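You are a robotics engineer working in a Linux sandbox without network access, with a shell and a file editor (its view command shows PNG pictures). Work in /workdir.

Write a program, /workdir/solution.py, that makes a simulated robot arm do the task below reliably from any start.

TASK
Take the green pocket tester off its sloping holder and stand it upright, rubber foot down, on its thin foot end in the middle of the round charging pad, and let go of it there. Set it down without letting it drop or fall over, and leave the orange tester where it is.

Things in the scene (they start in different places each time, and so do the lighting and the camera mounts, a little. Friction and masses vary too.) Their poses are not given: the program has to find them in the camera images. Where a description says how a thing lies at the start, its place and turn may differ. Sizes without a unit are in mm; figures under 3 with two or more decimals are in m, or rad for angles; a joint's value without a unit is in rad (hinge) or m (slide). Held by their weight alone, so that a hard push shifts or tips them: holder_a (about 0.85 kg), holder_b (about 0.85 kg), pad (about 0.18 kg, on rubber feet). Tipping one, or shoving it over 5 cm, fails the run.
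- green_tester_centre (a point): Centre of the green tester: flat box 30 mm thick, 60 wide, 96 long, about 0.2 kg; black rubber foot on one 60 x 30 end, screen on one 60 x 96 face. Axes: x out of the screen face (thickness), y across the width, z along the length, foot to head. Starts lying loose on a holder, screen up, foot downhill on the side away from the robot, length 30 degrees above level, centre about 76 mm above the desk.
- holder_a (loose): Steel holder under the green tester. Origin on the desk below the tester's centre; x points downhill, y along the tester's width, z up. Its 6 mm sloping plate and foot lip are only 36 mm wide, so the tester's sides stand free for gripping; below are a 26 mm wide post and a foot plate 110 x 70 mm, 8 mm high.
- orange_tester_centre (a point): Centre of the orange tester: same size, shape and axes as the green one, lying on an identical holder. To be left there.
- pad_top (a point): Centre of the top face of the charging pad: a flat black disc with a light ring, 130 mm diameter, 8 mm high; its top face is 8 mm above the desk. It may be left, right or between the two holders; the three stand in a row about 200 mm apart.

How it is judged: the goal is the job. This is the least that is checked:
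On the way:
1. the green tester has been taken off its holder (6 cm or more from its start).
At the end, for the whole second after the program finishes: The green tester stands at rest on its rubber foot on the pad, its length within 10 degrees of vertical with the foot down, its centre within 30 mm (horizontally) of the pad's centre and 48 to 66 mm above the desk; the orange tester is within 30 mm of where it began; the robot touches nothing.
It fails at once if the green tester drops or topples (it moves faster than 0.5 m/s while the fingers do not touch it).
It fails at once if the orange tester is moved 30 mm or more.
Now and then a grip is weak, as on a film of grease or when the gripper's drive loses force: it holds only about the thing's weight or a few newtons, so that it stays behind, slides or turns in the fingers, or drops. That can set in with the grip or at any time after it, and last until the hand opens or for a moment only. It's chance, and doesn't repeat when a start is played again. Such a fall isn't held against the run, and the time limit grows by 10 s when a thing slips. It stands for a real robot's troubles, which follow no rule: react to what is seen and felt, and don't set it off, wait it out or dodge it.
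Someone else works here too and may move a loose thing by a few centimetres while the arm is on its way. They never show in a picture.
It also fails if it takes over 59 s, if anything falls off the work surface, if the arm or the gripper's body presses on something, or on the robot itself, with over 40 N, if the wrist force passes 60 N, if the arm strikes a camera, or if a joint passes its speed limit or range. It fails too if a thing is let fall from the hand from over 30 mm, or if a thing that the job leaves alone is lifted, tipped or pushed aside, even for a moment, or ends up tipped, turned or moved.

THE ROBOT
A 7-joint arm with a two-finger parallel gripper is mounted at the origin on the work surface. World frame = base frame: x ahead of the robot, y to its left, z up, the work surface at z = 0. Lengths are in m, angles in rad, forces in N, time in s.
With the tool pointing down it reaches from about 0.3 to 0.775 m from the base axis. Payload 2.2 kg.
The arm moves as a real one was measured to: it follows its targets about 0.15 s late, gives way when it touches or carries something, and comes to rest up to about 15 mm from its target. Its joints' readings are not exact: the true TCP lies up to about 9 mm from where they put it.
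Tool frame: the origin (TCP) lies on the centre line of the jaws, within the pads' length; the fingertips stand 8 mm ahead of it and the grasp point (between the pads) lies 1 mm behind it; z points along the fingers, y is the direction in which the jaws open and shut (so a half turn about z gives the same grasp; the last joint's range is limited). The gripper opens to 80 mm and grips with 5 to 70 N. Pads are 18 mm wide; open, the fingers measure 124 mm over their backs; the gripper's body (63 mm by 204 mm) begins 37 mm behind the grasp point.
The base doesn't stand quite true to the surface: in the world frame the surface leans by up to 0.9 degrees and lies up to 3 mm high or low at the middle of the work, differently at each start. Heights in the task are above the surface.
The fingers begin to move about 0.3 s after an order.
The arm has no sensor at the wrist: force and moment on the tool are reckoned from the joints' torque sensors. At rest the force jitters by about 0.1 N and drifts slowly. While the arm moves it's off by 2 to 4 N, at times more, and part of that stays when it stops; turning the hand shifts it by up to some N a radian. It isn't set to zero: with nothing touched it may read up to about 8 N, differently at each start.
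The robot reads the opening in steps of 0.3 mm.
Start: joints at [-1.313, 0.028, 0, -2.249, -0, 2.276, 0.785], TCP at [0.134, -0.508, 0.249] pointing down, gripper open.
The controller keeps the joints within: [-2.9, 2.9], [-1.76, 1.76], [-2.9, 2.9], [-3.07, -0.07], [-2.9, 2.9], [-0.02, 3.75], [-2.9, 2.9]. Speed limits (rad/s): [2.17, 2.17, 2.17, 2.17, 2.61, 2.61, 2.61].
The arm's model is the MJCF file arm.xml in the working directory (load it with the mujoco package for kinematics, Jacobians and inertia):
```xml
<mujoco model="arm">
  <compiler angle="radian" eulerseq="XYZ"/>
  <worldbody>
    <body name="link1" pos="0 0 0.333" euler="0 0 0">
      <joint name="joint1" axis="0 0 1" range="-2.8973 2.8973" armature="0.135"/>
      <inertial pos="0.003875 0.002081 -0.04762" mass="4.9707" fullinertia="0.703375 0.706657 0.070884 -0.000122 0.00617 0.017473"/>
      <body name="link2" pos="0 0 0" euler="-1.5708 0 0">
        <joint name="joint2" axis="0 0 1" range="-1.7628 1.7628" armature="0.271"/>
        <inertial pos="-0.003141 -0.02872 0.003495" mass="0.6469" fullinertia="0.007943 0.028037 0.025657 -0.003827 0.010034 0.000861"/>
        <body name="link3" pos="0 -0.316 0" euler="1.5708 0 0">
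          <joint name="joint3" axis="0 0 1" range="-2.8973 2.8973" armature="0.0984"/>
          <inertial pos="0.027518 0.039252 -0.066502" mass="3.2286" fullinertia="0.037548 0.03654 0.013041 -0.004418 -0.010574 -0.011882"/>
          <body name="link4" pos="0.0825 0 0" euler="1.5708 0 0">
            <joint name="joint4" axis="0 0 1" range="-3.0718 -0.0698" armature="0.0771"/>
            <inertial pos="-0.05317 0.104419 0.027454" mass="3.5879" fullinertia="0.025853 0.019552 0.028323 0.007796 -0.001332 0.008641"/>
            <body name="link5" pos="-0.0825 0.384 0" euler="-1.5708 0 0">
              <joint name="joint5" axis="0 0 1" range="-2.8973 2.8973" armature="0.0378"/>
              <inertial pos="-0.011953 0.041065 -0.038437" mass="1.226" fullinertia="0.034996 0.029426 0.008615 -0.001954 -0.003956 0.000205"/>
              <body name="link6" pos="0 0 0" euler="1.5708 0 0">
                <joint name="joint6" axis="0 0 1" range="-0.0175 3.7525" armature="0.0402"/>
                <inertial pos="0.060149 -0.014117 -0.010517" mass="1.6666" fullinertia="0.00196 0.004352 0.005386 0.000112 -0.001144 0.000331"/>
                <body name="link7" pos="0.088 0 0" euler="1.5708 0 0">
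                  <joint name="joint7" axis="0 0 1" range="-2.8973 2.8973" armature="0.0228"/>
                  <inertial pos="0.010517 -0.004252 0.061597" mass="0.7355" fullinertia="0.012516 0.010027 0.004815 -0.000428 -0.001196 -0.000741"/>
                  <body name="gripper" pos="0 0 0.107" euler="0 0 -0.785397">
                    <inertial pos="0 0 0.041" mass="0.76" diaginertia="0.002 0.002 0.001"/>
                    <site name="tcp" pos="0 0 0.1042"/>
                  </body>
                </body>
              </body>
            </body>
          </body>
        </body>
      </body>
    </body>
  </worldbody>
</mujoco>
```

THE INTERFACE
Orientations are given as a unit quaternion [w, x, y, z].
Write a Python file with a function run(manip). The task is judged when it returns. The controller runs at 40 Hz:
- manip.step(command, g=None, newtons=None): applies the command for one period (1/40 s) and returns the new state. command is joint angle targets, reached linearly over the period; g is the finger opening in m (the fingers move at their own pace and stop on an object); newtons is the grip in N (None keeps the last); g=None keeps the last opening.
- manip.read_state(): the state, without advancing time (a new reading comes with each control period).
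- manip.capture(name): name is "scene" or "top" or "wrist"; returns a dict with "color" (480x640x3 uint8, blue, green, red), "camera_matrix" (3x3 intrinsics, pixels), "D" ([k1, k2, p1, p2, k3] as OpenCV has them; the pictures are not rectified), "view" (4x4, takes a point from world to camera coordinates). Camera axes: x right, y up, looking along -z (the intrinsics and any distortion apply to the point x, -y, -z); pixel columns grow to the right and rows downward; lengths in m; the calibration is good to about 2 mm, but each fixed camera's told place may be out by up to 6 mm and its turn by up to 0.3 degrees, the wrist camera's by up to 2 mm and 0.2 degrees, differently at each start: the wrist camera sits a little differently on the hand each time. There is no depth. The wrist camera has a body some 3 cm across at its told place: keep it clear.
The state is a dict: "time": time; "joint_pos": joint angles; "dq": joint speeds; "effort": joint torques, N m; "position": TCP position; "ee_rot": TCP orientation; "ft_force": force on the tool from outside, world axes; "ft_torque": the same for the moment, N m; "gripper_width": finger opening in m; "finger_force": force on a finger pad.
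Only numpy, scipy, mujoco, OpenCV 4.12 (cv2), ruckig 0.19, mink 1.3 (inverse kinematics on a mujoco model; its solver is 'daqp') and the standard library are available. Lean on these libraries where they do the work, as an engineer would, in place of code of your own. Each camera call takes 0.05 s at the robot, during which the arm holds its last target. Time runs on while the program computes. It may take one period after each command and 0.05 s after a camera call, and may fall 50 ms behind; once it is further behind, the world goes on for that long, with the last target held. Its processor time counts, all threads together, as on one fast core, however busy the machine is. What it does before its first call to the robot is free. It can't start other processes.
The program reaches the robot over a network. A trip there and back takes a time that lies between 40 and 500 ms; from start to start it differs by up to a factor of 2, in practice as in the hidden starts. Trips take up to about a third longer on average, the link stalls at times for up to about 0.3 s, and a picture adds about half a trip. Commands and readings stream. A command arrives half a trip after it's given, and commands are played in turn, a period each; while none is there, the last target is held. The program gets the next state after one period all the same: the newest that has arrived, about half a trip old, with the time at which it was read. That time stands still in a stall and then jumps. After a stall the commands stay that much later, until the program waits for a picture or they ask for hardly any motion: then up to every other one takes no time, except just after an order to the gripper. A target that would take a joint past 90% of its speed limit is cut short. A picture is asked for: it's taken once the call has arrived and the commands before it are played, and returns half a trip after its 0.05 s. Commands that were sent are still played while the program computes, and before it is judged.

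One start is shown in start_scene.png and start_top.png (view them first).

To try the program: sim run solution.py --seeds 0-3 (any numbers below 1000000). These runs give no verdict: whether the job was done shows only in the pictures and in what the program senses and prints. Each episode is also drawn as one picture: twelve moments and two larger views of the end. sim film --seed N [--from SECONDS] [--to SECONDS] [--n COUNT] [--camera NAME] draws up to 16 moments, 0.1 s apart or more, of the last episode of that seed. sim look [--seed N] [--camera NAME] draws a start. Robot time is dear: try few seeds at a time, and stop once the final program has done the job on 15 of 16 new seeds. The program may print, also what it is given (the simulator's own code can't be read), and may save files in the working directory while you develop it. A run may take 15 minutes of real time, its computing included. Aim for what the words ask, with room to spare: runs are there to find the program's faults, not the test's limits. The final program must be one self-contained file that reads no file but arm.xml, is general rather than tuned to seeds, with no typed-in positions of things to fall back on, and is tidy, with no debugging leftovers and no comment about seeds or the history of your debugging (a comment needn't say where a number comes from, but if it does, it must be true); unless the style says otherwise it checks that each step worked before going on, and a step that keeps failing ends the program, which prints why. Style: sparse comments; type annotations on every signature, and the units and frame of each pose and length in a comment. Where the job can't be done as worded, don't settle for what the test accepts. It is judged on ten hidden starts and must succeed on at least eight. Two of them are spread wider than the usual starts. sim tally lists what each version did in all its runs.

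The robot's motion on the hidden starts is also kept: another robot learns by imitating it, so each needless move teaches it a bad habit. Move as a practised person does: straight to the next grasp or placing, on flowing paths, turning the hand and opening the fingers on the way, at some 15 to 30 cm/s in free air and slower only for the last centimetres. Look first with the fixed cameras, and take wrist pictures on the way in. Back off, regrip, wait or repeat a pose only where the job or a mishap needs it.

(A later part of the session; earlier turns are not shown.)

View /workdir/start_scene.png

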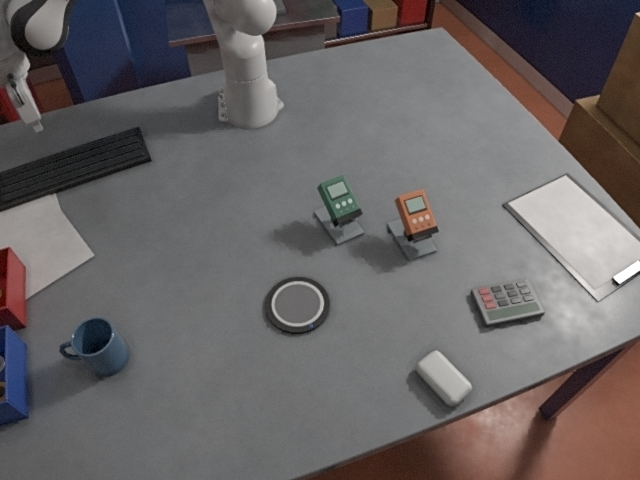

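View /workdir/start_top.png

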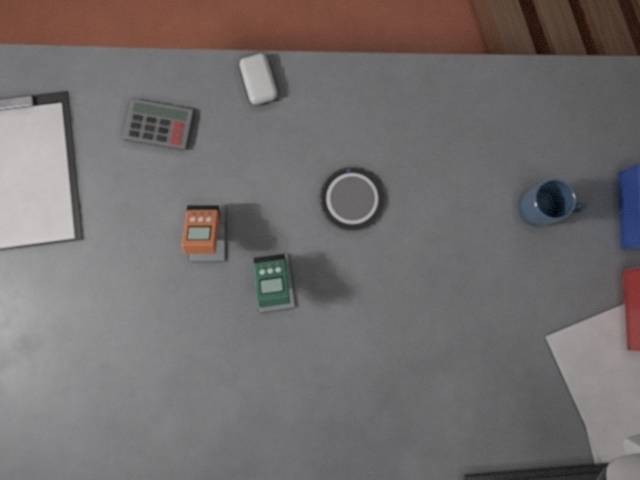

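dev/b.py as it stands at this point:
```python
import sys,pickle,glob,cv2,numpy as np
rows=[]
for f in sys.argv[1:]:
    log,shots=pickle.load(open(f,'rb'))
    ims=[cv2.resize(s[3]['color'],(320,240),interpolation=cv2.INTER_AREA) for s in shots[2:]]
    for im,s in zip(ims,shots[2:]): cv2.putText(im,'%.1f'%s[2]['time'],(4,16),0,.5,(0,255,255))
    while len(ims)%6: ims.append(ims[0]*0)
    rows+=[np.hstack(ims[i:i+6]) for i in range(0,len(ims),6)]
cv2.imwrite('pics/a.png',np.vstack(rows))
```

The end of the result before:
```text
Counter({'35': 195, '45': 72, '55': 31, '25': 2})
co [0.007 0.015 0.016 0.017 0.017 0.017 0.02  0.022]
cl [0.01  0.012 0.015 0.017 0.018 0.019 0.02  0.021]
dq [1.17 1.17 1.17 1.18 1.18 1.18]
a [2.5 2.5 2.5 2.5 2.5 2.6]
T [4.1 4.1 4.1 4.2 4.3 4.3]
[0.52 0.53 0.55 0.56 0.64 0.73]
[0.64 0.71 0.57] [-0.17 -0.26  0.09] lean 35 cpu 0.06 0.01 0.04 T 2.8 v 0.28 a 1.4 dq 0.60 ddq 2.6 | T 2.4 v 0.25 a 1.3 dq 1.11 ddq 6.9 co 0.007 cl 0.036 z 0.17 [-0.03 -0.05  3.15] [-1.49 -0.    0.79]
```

```bash
cd /workdir; sim run solution.py --seeds 100-107
```

```text
seed 100: ran (15.02 s, 0.31 s of it while the program computed)
  peaks (forces smoothed over 0.04 s; joint_speed as a share of its limit): {'wrist_N': 3.65, 'joint_speed': 0.41}
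  printed:
    The tester stands on the pad, 3 mm from its centre.
seed 101: ran (21.34 s, 0.78 s of it while the program computed)
  peaks (forces smoothed over 0.04 s; joint_speed as a share of its limit): {'wrist_N': 5.23, 'joint_speed': 0.45}
  printed:
    7.5 s: the tester slipped out of the fingers
    The tester stands on the pad, 3 mm from its centre.
seed 102: ran (14.28 s, 0.3 s of it while the program computed)
  peaks (forces smoothed over 0.04 s; joint_speed as a share of its limit): {'wrist_N': 3.87, 'joint_speed': 0.4}; upsets: ['pad was moved 26 mm at 2.1 s']
  printed:
    The tester stands on the pad, 2 mm from its centre.
seed 103: ran (15.17 s, 0.3 s of it while the program computed)
  peaks (forces smoothed over 0.04 s; joint_speed as a share of its limit): {'wrist_N': 3.18, 'joint_speed': 0.45}; upsets: ['pad was moved 18 mm at 3.3 s']
  printed:
    The tester stands on the pad, 3 mm from its centre.
seed 104: ran (13.68 s, 0.28 s of it while the program computed)
  peaks (forces smoothed over 0.04 s; joint_speed as a share of its limit): {'wrist_N': 4.33, 'joint_speed': 0.46}
  printed:
    The tester stands on the pad, 2 mm from its centre.
seed 105: ran (14.68 s, 0.36 s of it while the program computed)
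  peaks (forces smoothed over 0.04 s; joint_speed as a share of its limit): {'wrist_N': 5.38, 'joint_speed': 0.46}; upsets: ['pad was moved 29 mm at 7.6 s']
  printed:
    The tester stands on the pad, 2 mm from its centre.
seed 106: ran (16.1 s, 0.35 s of it while the program computed)
  peaks (forces smoothed over 0.04 s; joint_speed as a share of its limit): {'wrist_N': 4.89, 'joint_speed': 0.45}
  printed:
    The tester stands on the pad, 2 mm from its centre.
seed 107: ran (14.64 s, 0.14 s of it while the program computed)
  peaks (forces smoothed over 0.04 s; joint_speed as a share of its limit): {'wrist_N': 3.75, 'joint_speed': 0.48}
  printed:
    The tester stands on the pad, 5 mm from its centre.
seed 100 drawn, picture: /workdir/pics/film_38_100.png
seed 101 drawn, picture: /workdir/pics/film_38_101.png
seed 102 drawn, picture: /workdir/pics/film_38_102.png
seed 103 drawn, picture: /workdir/pics/film_38_103.png
seed 104 drawn, picture: /workdir/pics/film_38_104.png
seed 105 drawn, picture: /workdir/pics/film_38_105.png
seed 106 drawn, picture: /workdir/pics/film_38_106.png
seed 107 drawn, picture: /workdir/pics/film_38_107.png
8 run
```

```bash
cd /workdir; cat > dev/ends.py <<'E'
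import sys,cv2,numpy as np
ims=[]
for f in sys.argv[1:]:
    im=cv2.imread(f);e=np.hstack([im[:225,:300],im[450:675,900:]]);e=np.vstack([e,cv2.resize(im[675:],(600,225),interpolation=cv2.INTER_AREA)]);cv2.putText(e,f[-7:-4],(250,215),0,.8,(0,255,255),2);ims.append(e)
while len(ims)%3: ims.append(ims[0]*0)
cv2.imwrite('pics/a.png',np.vstack([np.hstack(ims[i:i+3]) for i in range(0,len(ims),3)]))
E
python dev/ends.py pics/film_38_10*.png
```

View /workdir/pics/a.png

View /workdir/pics/film_38_101.png

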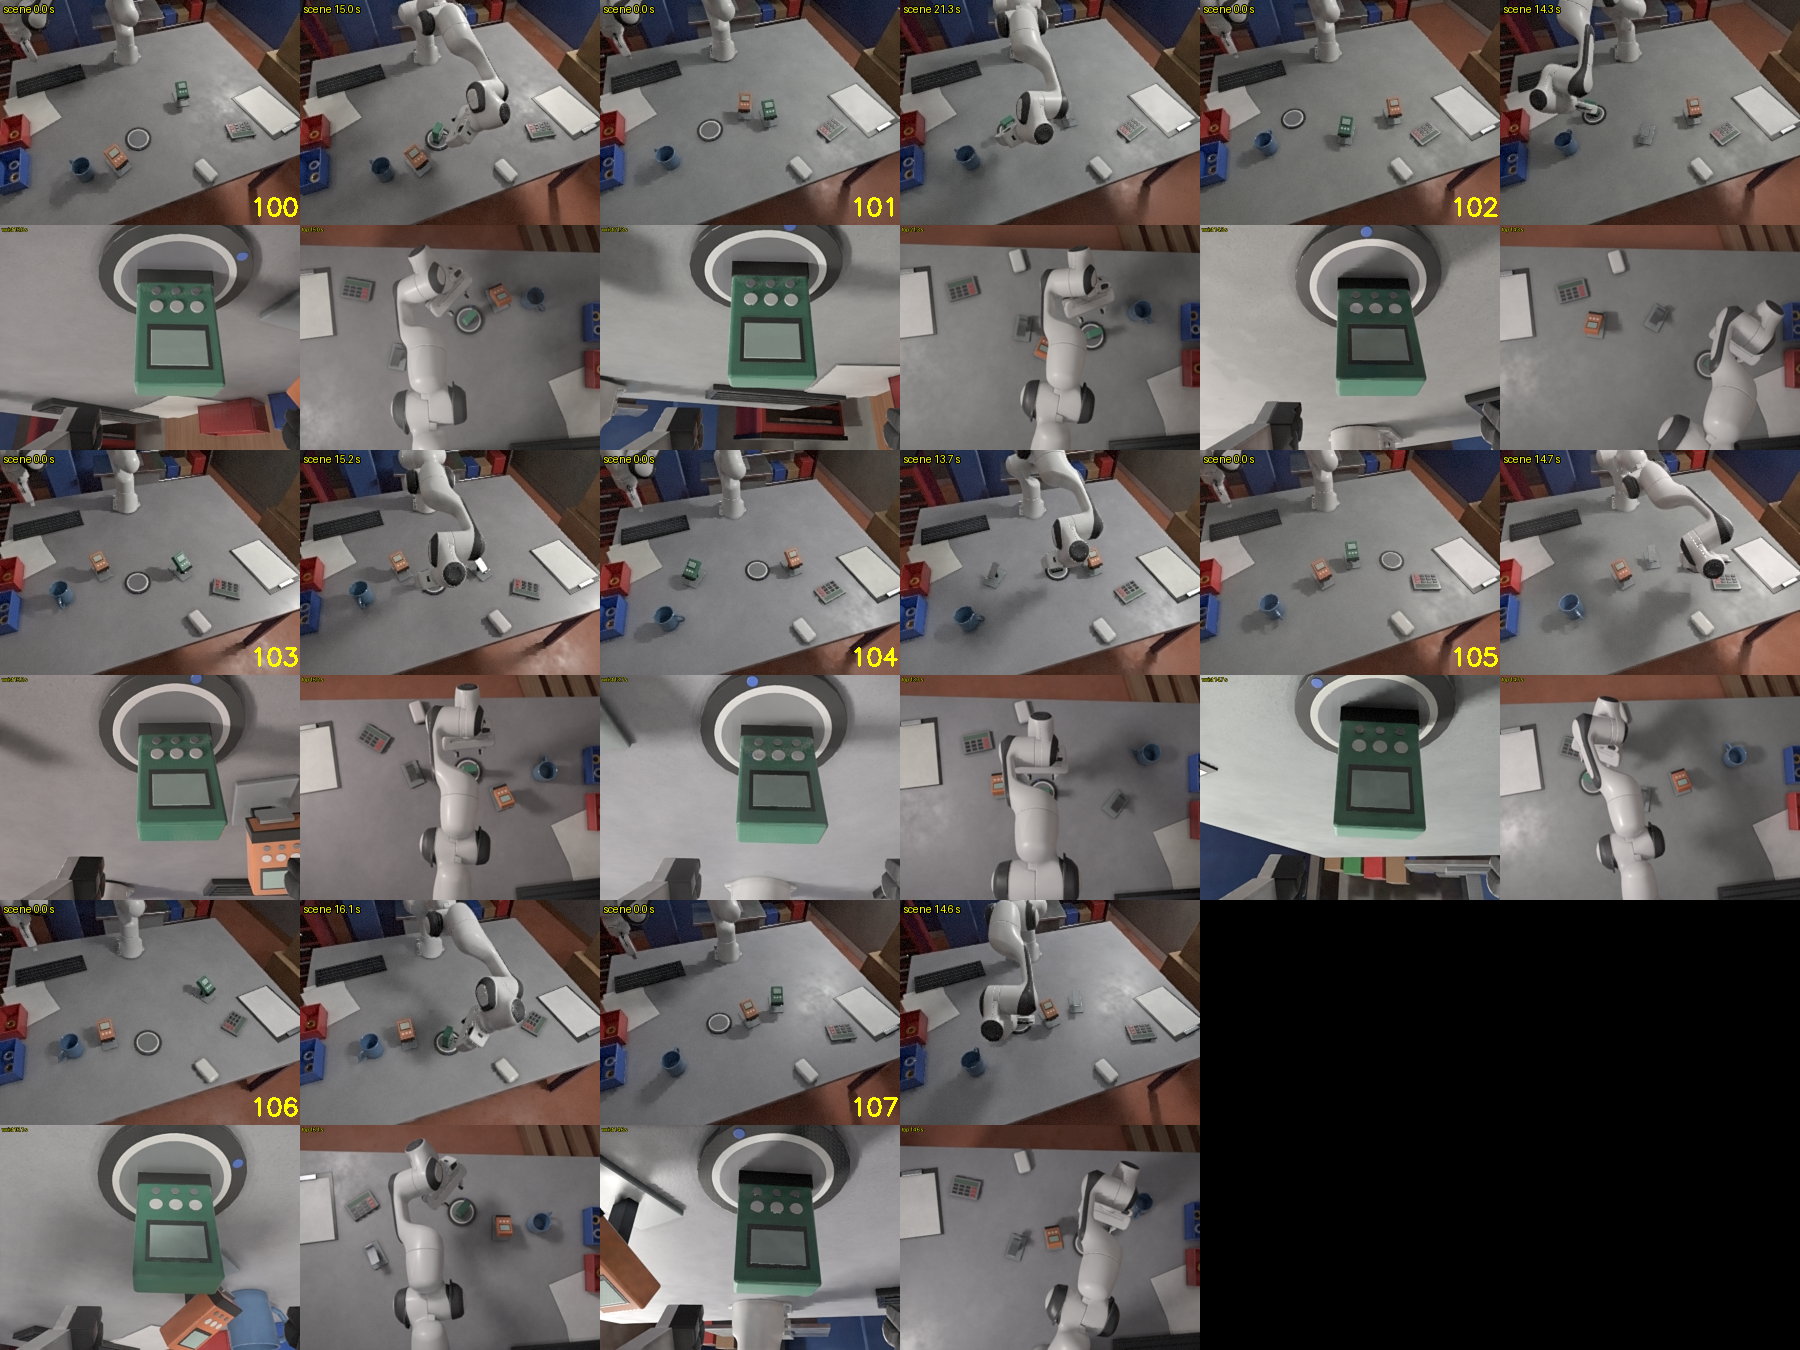

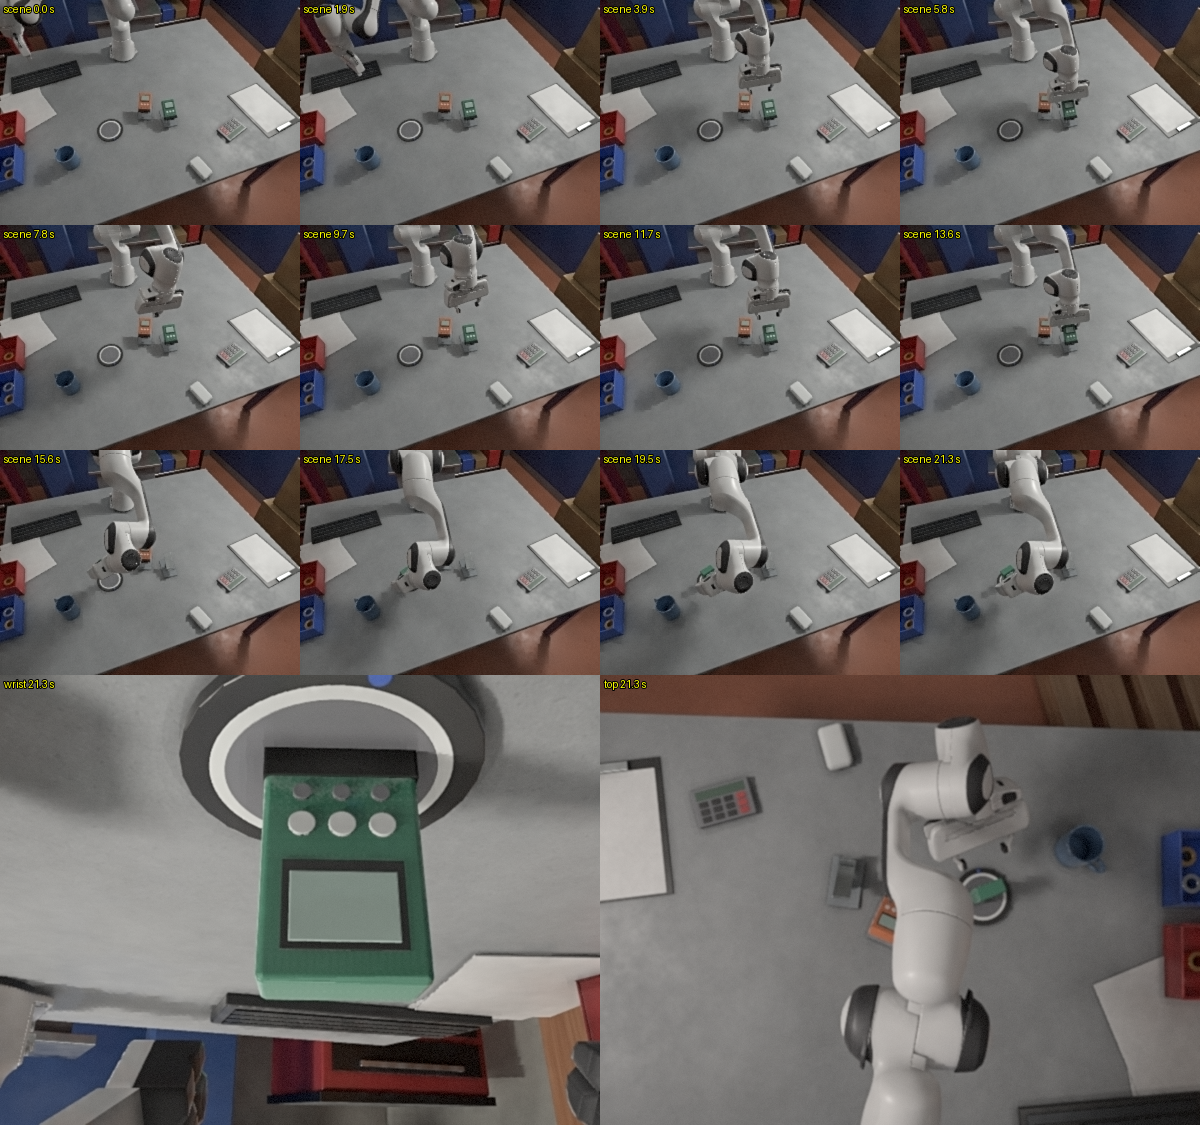

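```bash
cd /workdir; sim run solution.py --seeds 108-115 | tee /tmp/r.txt | grep -v drawn; python dev/ends.py $(grep -o '/workdir/pics/film[^ ]*' /tmp/r.txt); sim tally | tail -8
```

View /workdir/pics/a.png

```text
seed 108: ran (16.1 s, 0.28 s of it while the program computed)
  peaks (forces smoothed over 0.04 s; joint_speed as a share of its limit): {'wrist_N': 3.65, 'joint_speed': 0.33}; upsets: ['pad was moved 27 mm at 2.5 s']
  printed:
    The tester stands on the pad, 2 mm from its centre.
seed 109: ran (14.87 s, 0.29 s of it while the program computed)
  peaks (forces smoothed over 0.04 s; joint_speed as a share of its limit): {'wrist_N': 3.45, 'joint_speed': 0.47}
  printed:
    The tester stands on the pad, 3 mm from its centre.
seed 110: ran (28.44 s, 0.91 s of it while the program computed)
  peaks (forces smoothed over 0.04 s; joint_speed as a share of its limit): {'wrist_N': 4.34, 'joint_speed': 0.47}
  printed:
    8.0 s: the tester slipped out of the fingers
    14.7 s: the tester slipped out of the fingers
    The tester stands on the pad, 0 mm from its centre.
seed 111: ran (14.66 s, 0.26 s of it while the program computed)
  peaks (forces smoothed over 0.04 s; joint_speed as a share of its limit): {'wrist_N': 5.63, 'joint_speed': 0.49}
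  printed:
    The tester stands on the pad, 2 mm from its centre.
seed 112: ran (14.82 s, 0.33 s of it while the program computed)
  peaks (forces smoothed over 0.04 s; joint_speed as a share of its limit): {'wrist_N': 6.16, 'joint_speed': 0.41}
  printed:
    The tester stands on the pad, 5 mm from its centre.
seed 113: ran (15.12 s, 0.26 s of it while the program computed)
  peaks (forces smoothed over 0.04 s; joint_speed as a share of its limit): {'wrist_N': 5.31, 'joint_speed': 0.38}
  printed:
    The tester stands on the pad, 3 mm from its centre.
seed 114: ran (13.87 s, 0.51 s of it while the program computed)
  peaks (forces smoothed over 0.04 s; joint_speed as a share of its limit): {'wrist_N': 4.5, 'joint_speed': 0.42}
  printed:
    The tester stands on the pad, 5 mm from its centre.
seed 115: ran (14.45 s, 0.17 s of it while the program computed)
  peaks (forces smoothed over 0.04 s; joint_speed as a share of its limit): {'wrist_N': 4.39, 'joint_speed': 0.49}
  printed:
    The tester stands on the pad, 4 mm from its centre.
8 run
version 3, dev/p.py: 4 runs, on seeds 2-5; peak wrist force 13 N, highest fall 0 mm, largest shift of a thing to be left alone 0 mm
version 4, dev/p.py: 4 runs, on seeds 6-9; peak wrist force 16 N, highest fall 7 mm, largest shift of a thing to be left alone 10 mm
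version 5, dev/p.py: 4 runs, on seeds 6-9; peak wrist force 7 N, highest fall 0 mm, largest shift of a thing to be left alone 0 mm
version 6, dev/p.py: 2 runs, on seeds 10-11; peak wrist force 4 N, highest fall 0 mm, largest shift of a thing to be left alone 0 mm
version 7, dev/p.py: 4 runs, on seeds 12-15; peak wrist force 31 N, highest fall 68 mm, largest shift of a thing to be left alone 58 mm
version 8, dev/p.py: 4 runs, on seeds 16-19; peak wrist force 15 N, highest fall 0 mm, largest shift of a thing to be left alone 1 mm
version 9, dev/p.py: 4 runs, on seeds 17-20; peak wrist force 7 N, highest fall 0 mm, largest shift of a thing to be left alone 0 mm
version 10, solution.py as it stands: 16 runs, on seeds 100-115; peak wrist force 6 N, highest fall 0 mm, largest shift of a thing to be left alone 1 mm
```

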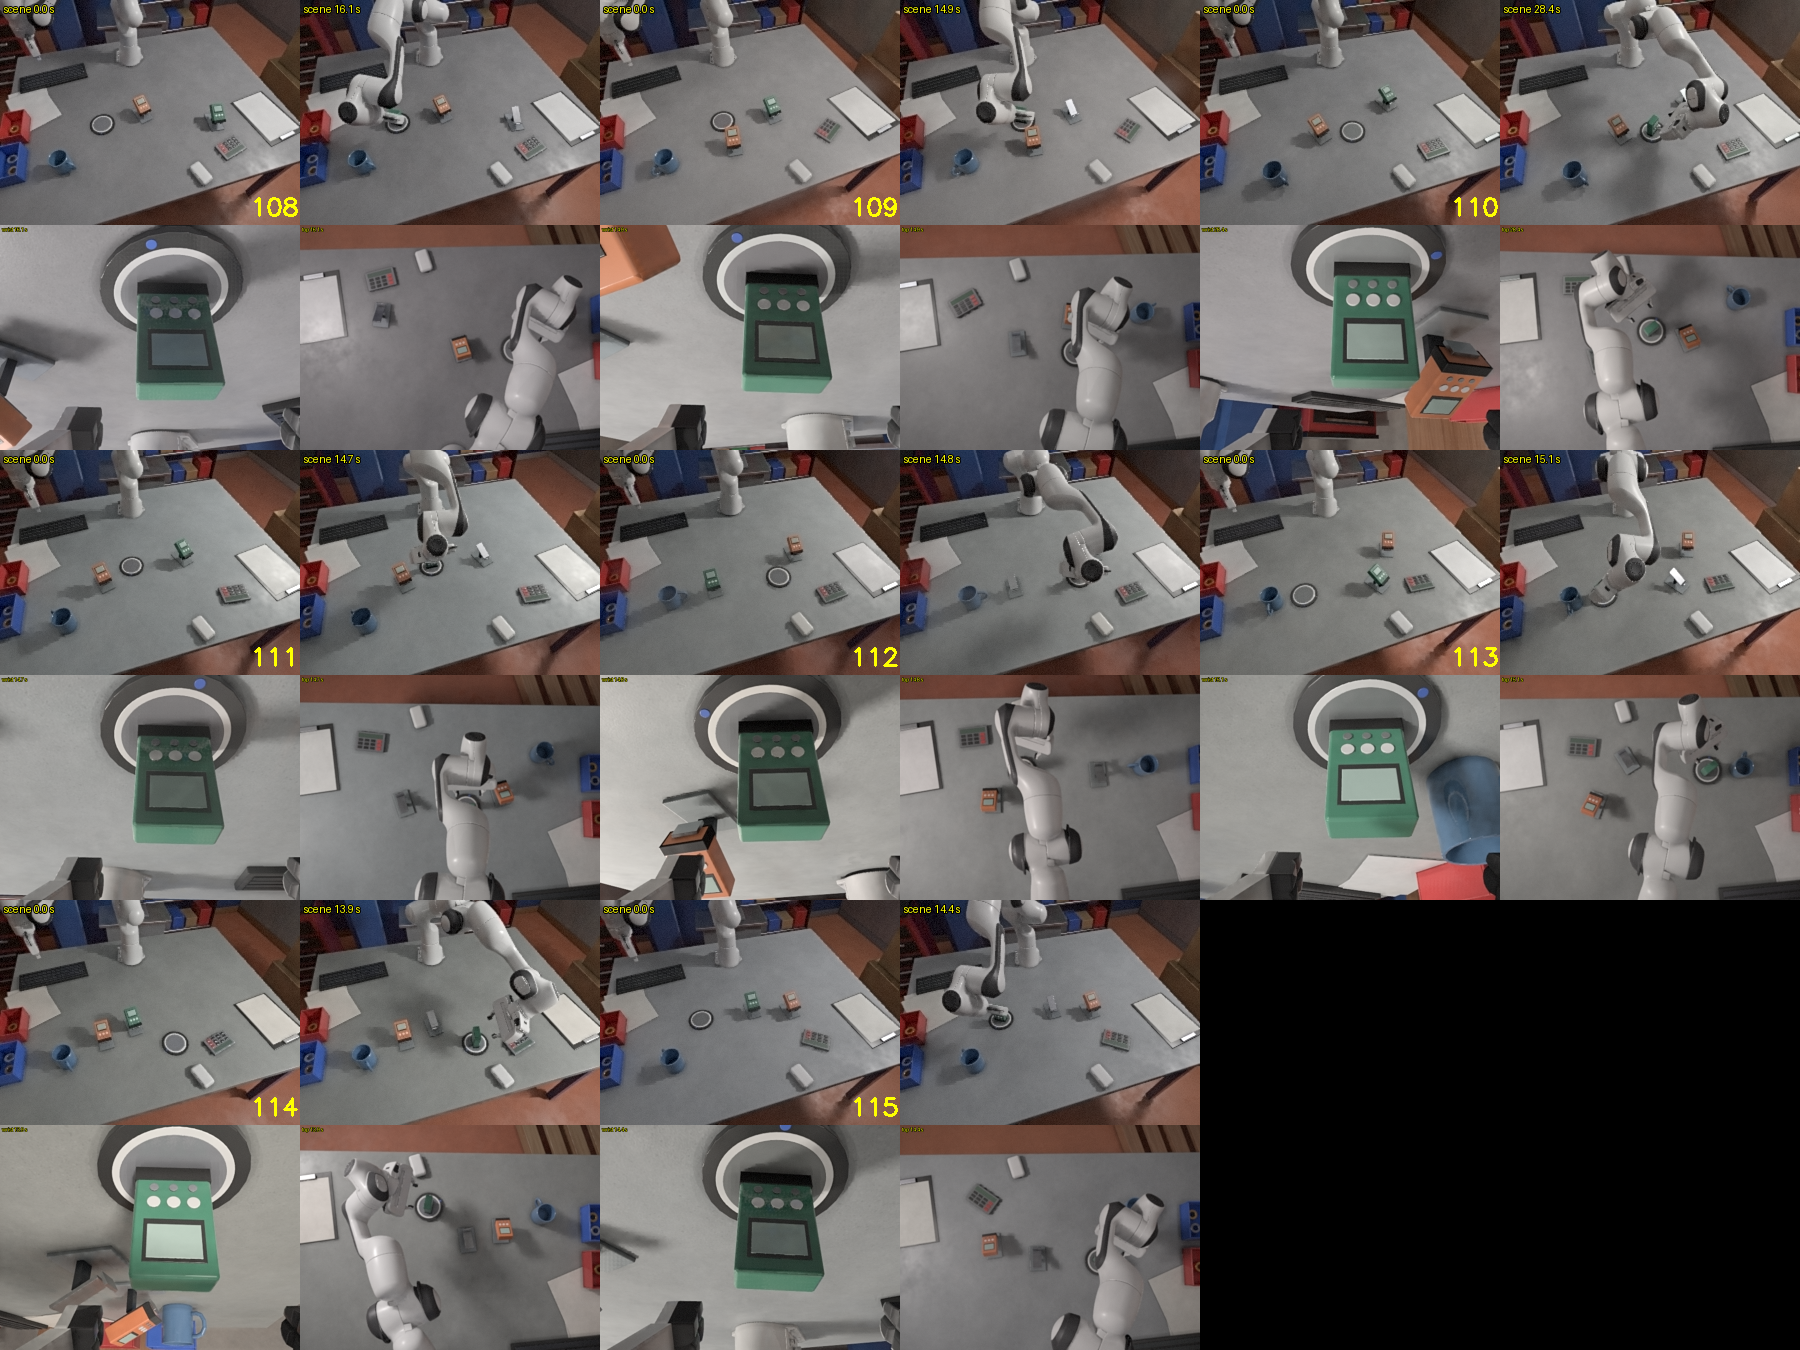

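```bash
cd /workdir; sim film --seed 110 --from 6 --to 15 --n 16 --camera wrist; python - <<'E'
import ast
t=ast.parse(open('solution.py').read())
print([f.name for f in ast.walk(t) if isinstance(f,ast.FunctionDef) and (f.returns is None or any(a.annotation is None and a.arg!='self' for a in f.args.args))])
E
ls pics | grep part
```

```text
picture: /workdir/pics/part_1_110.png
[]
part_0_9.png
part_1_110.png
```

View /workdir/pics/part_1_110.png

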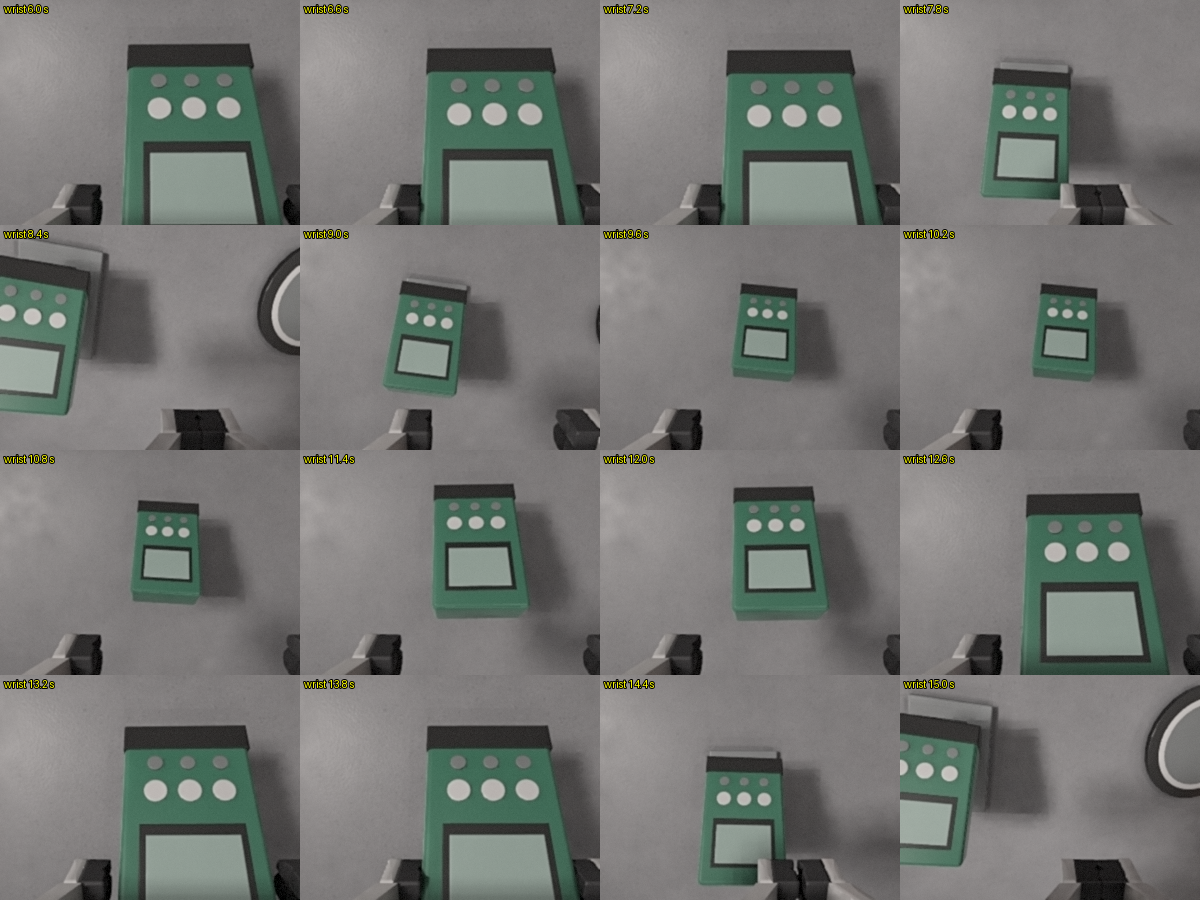

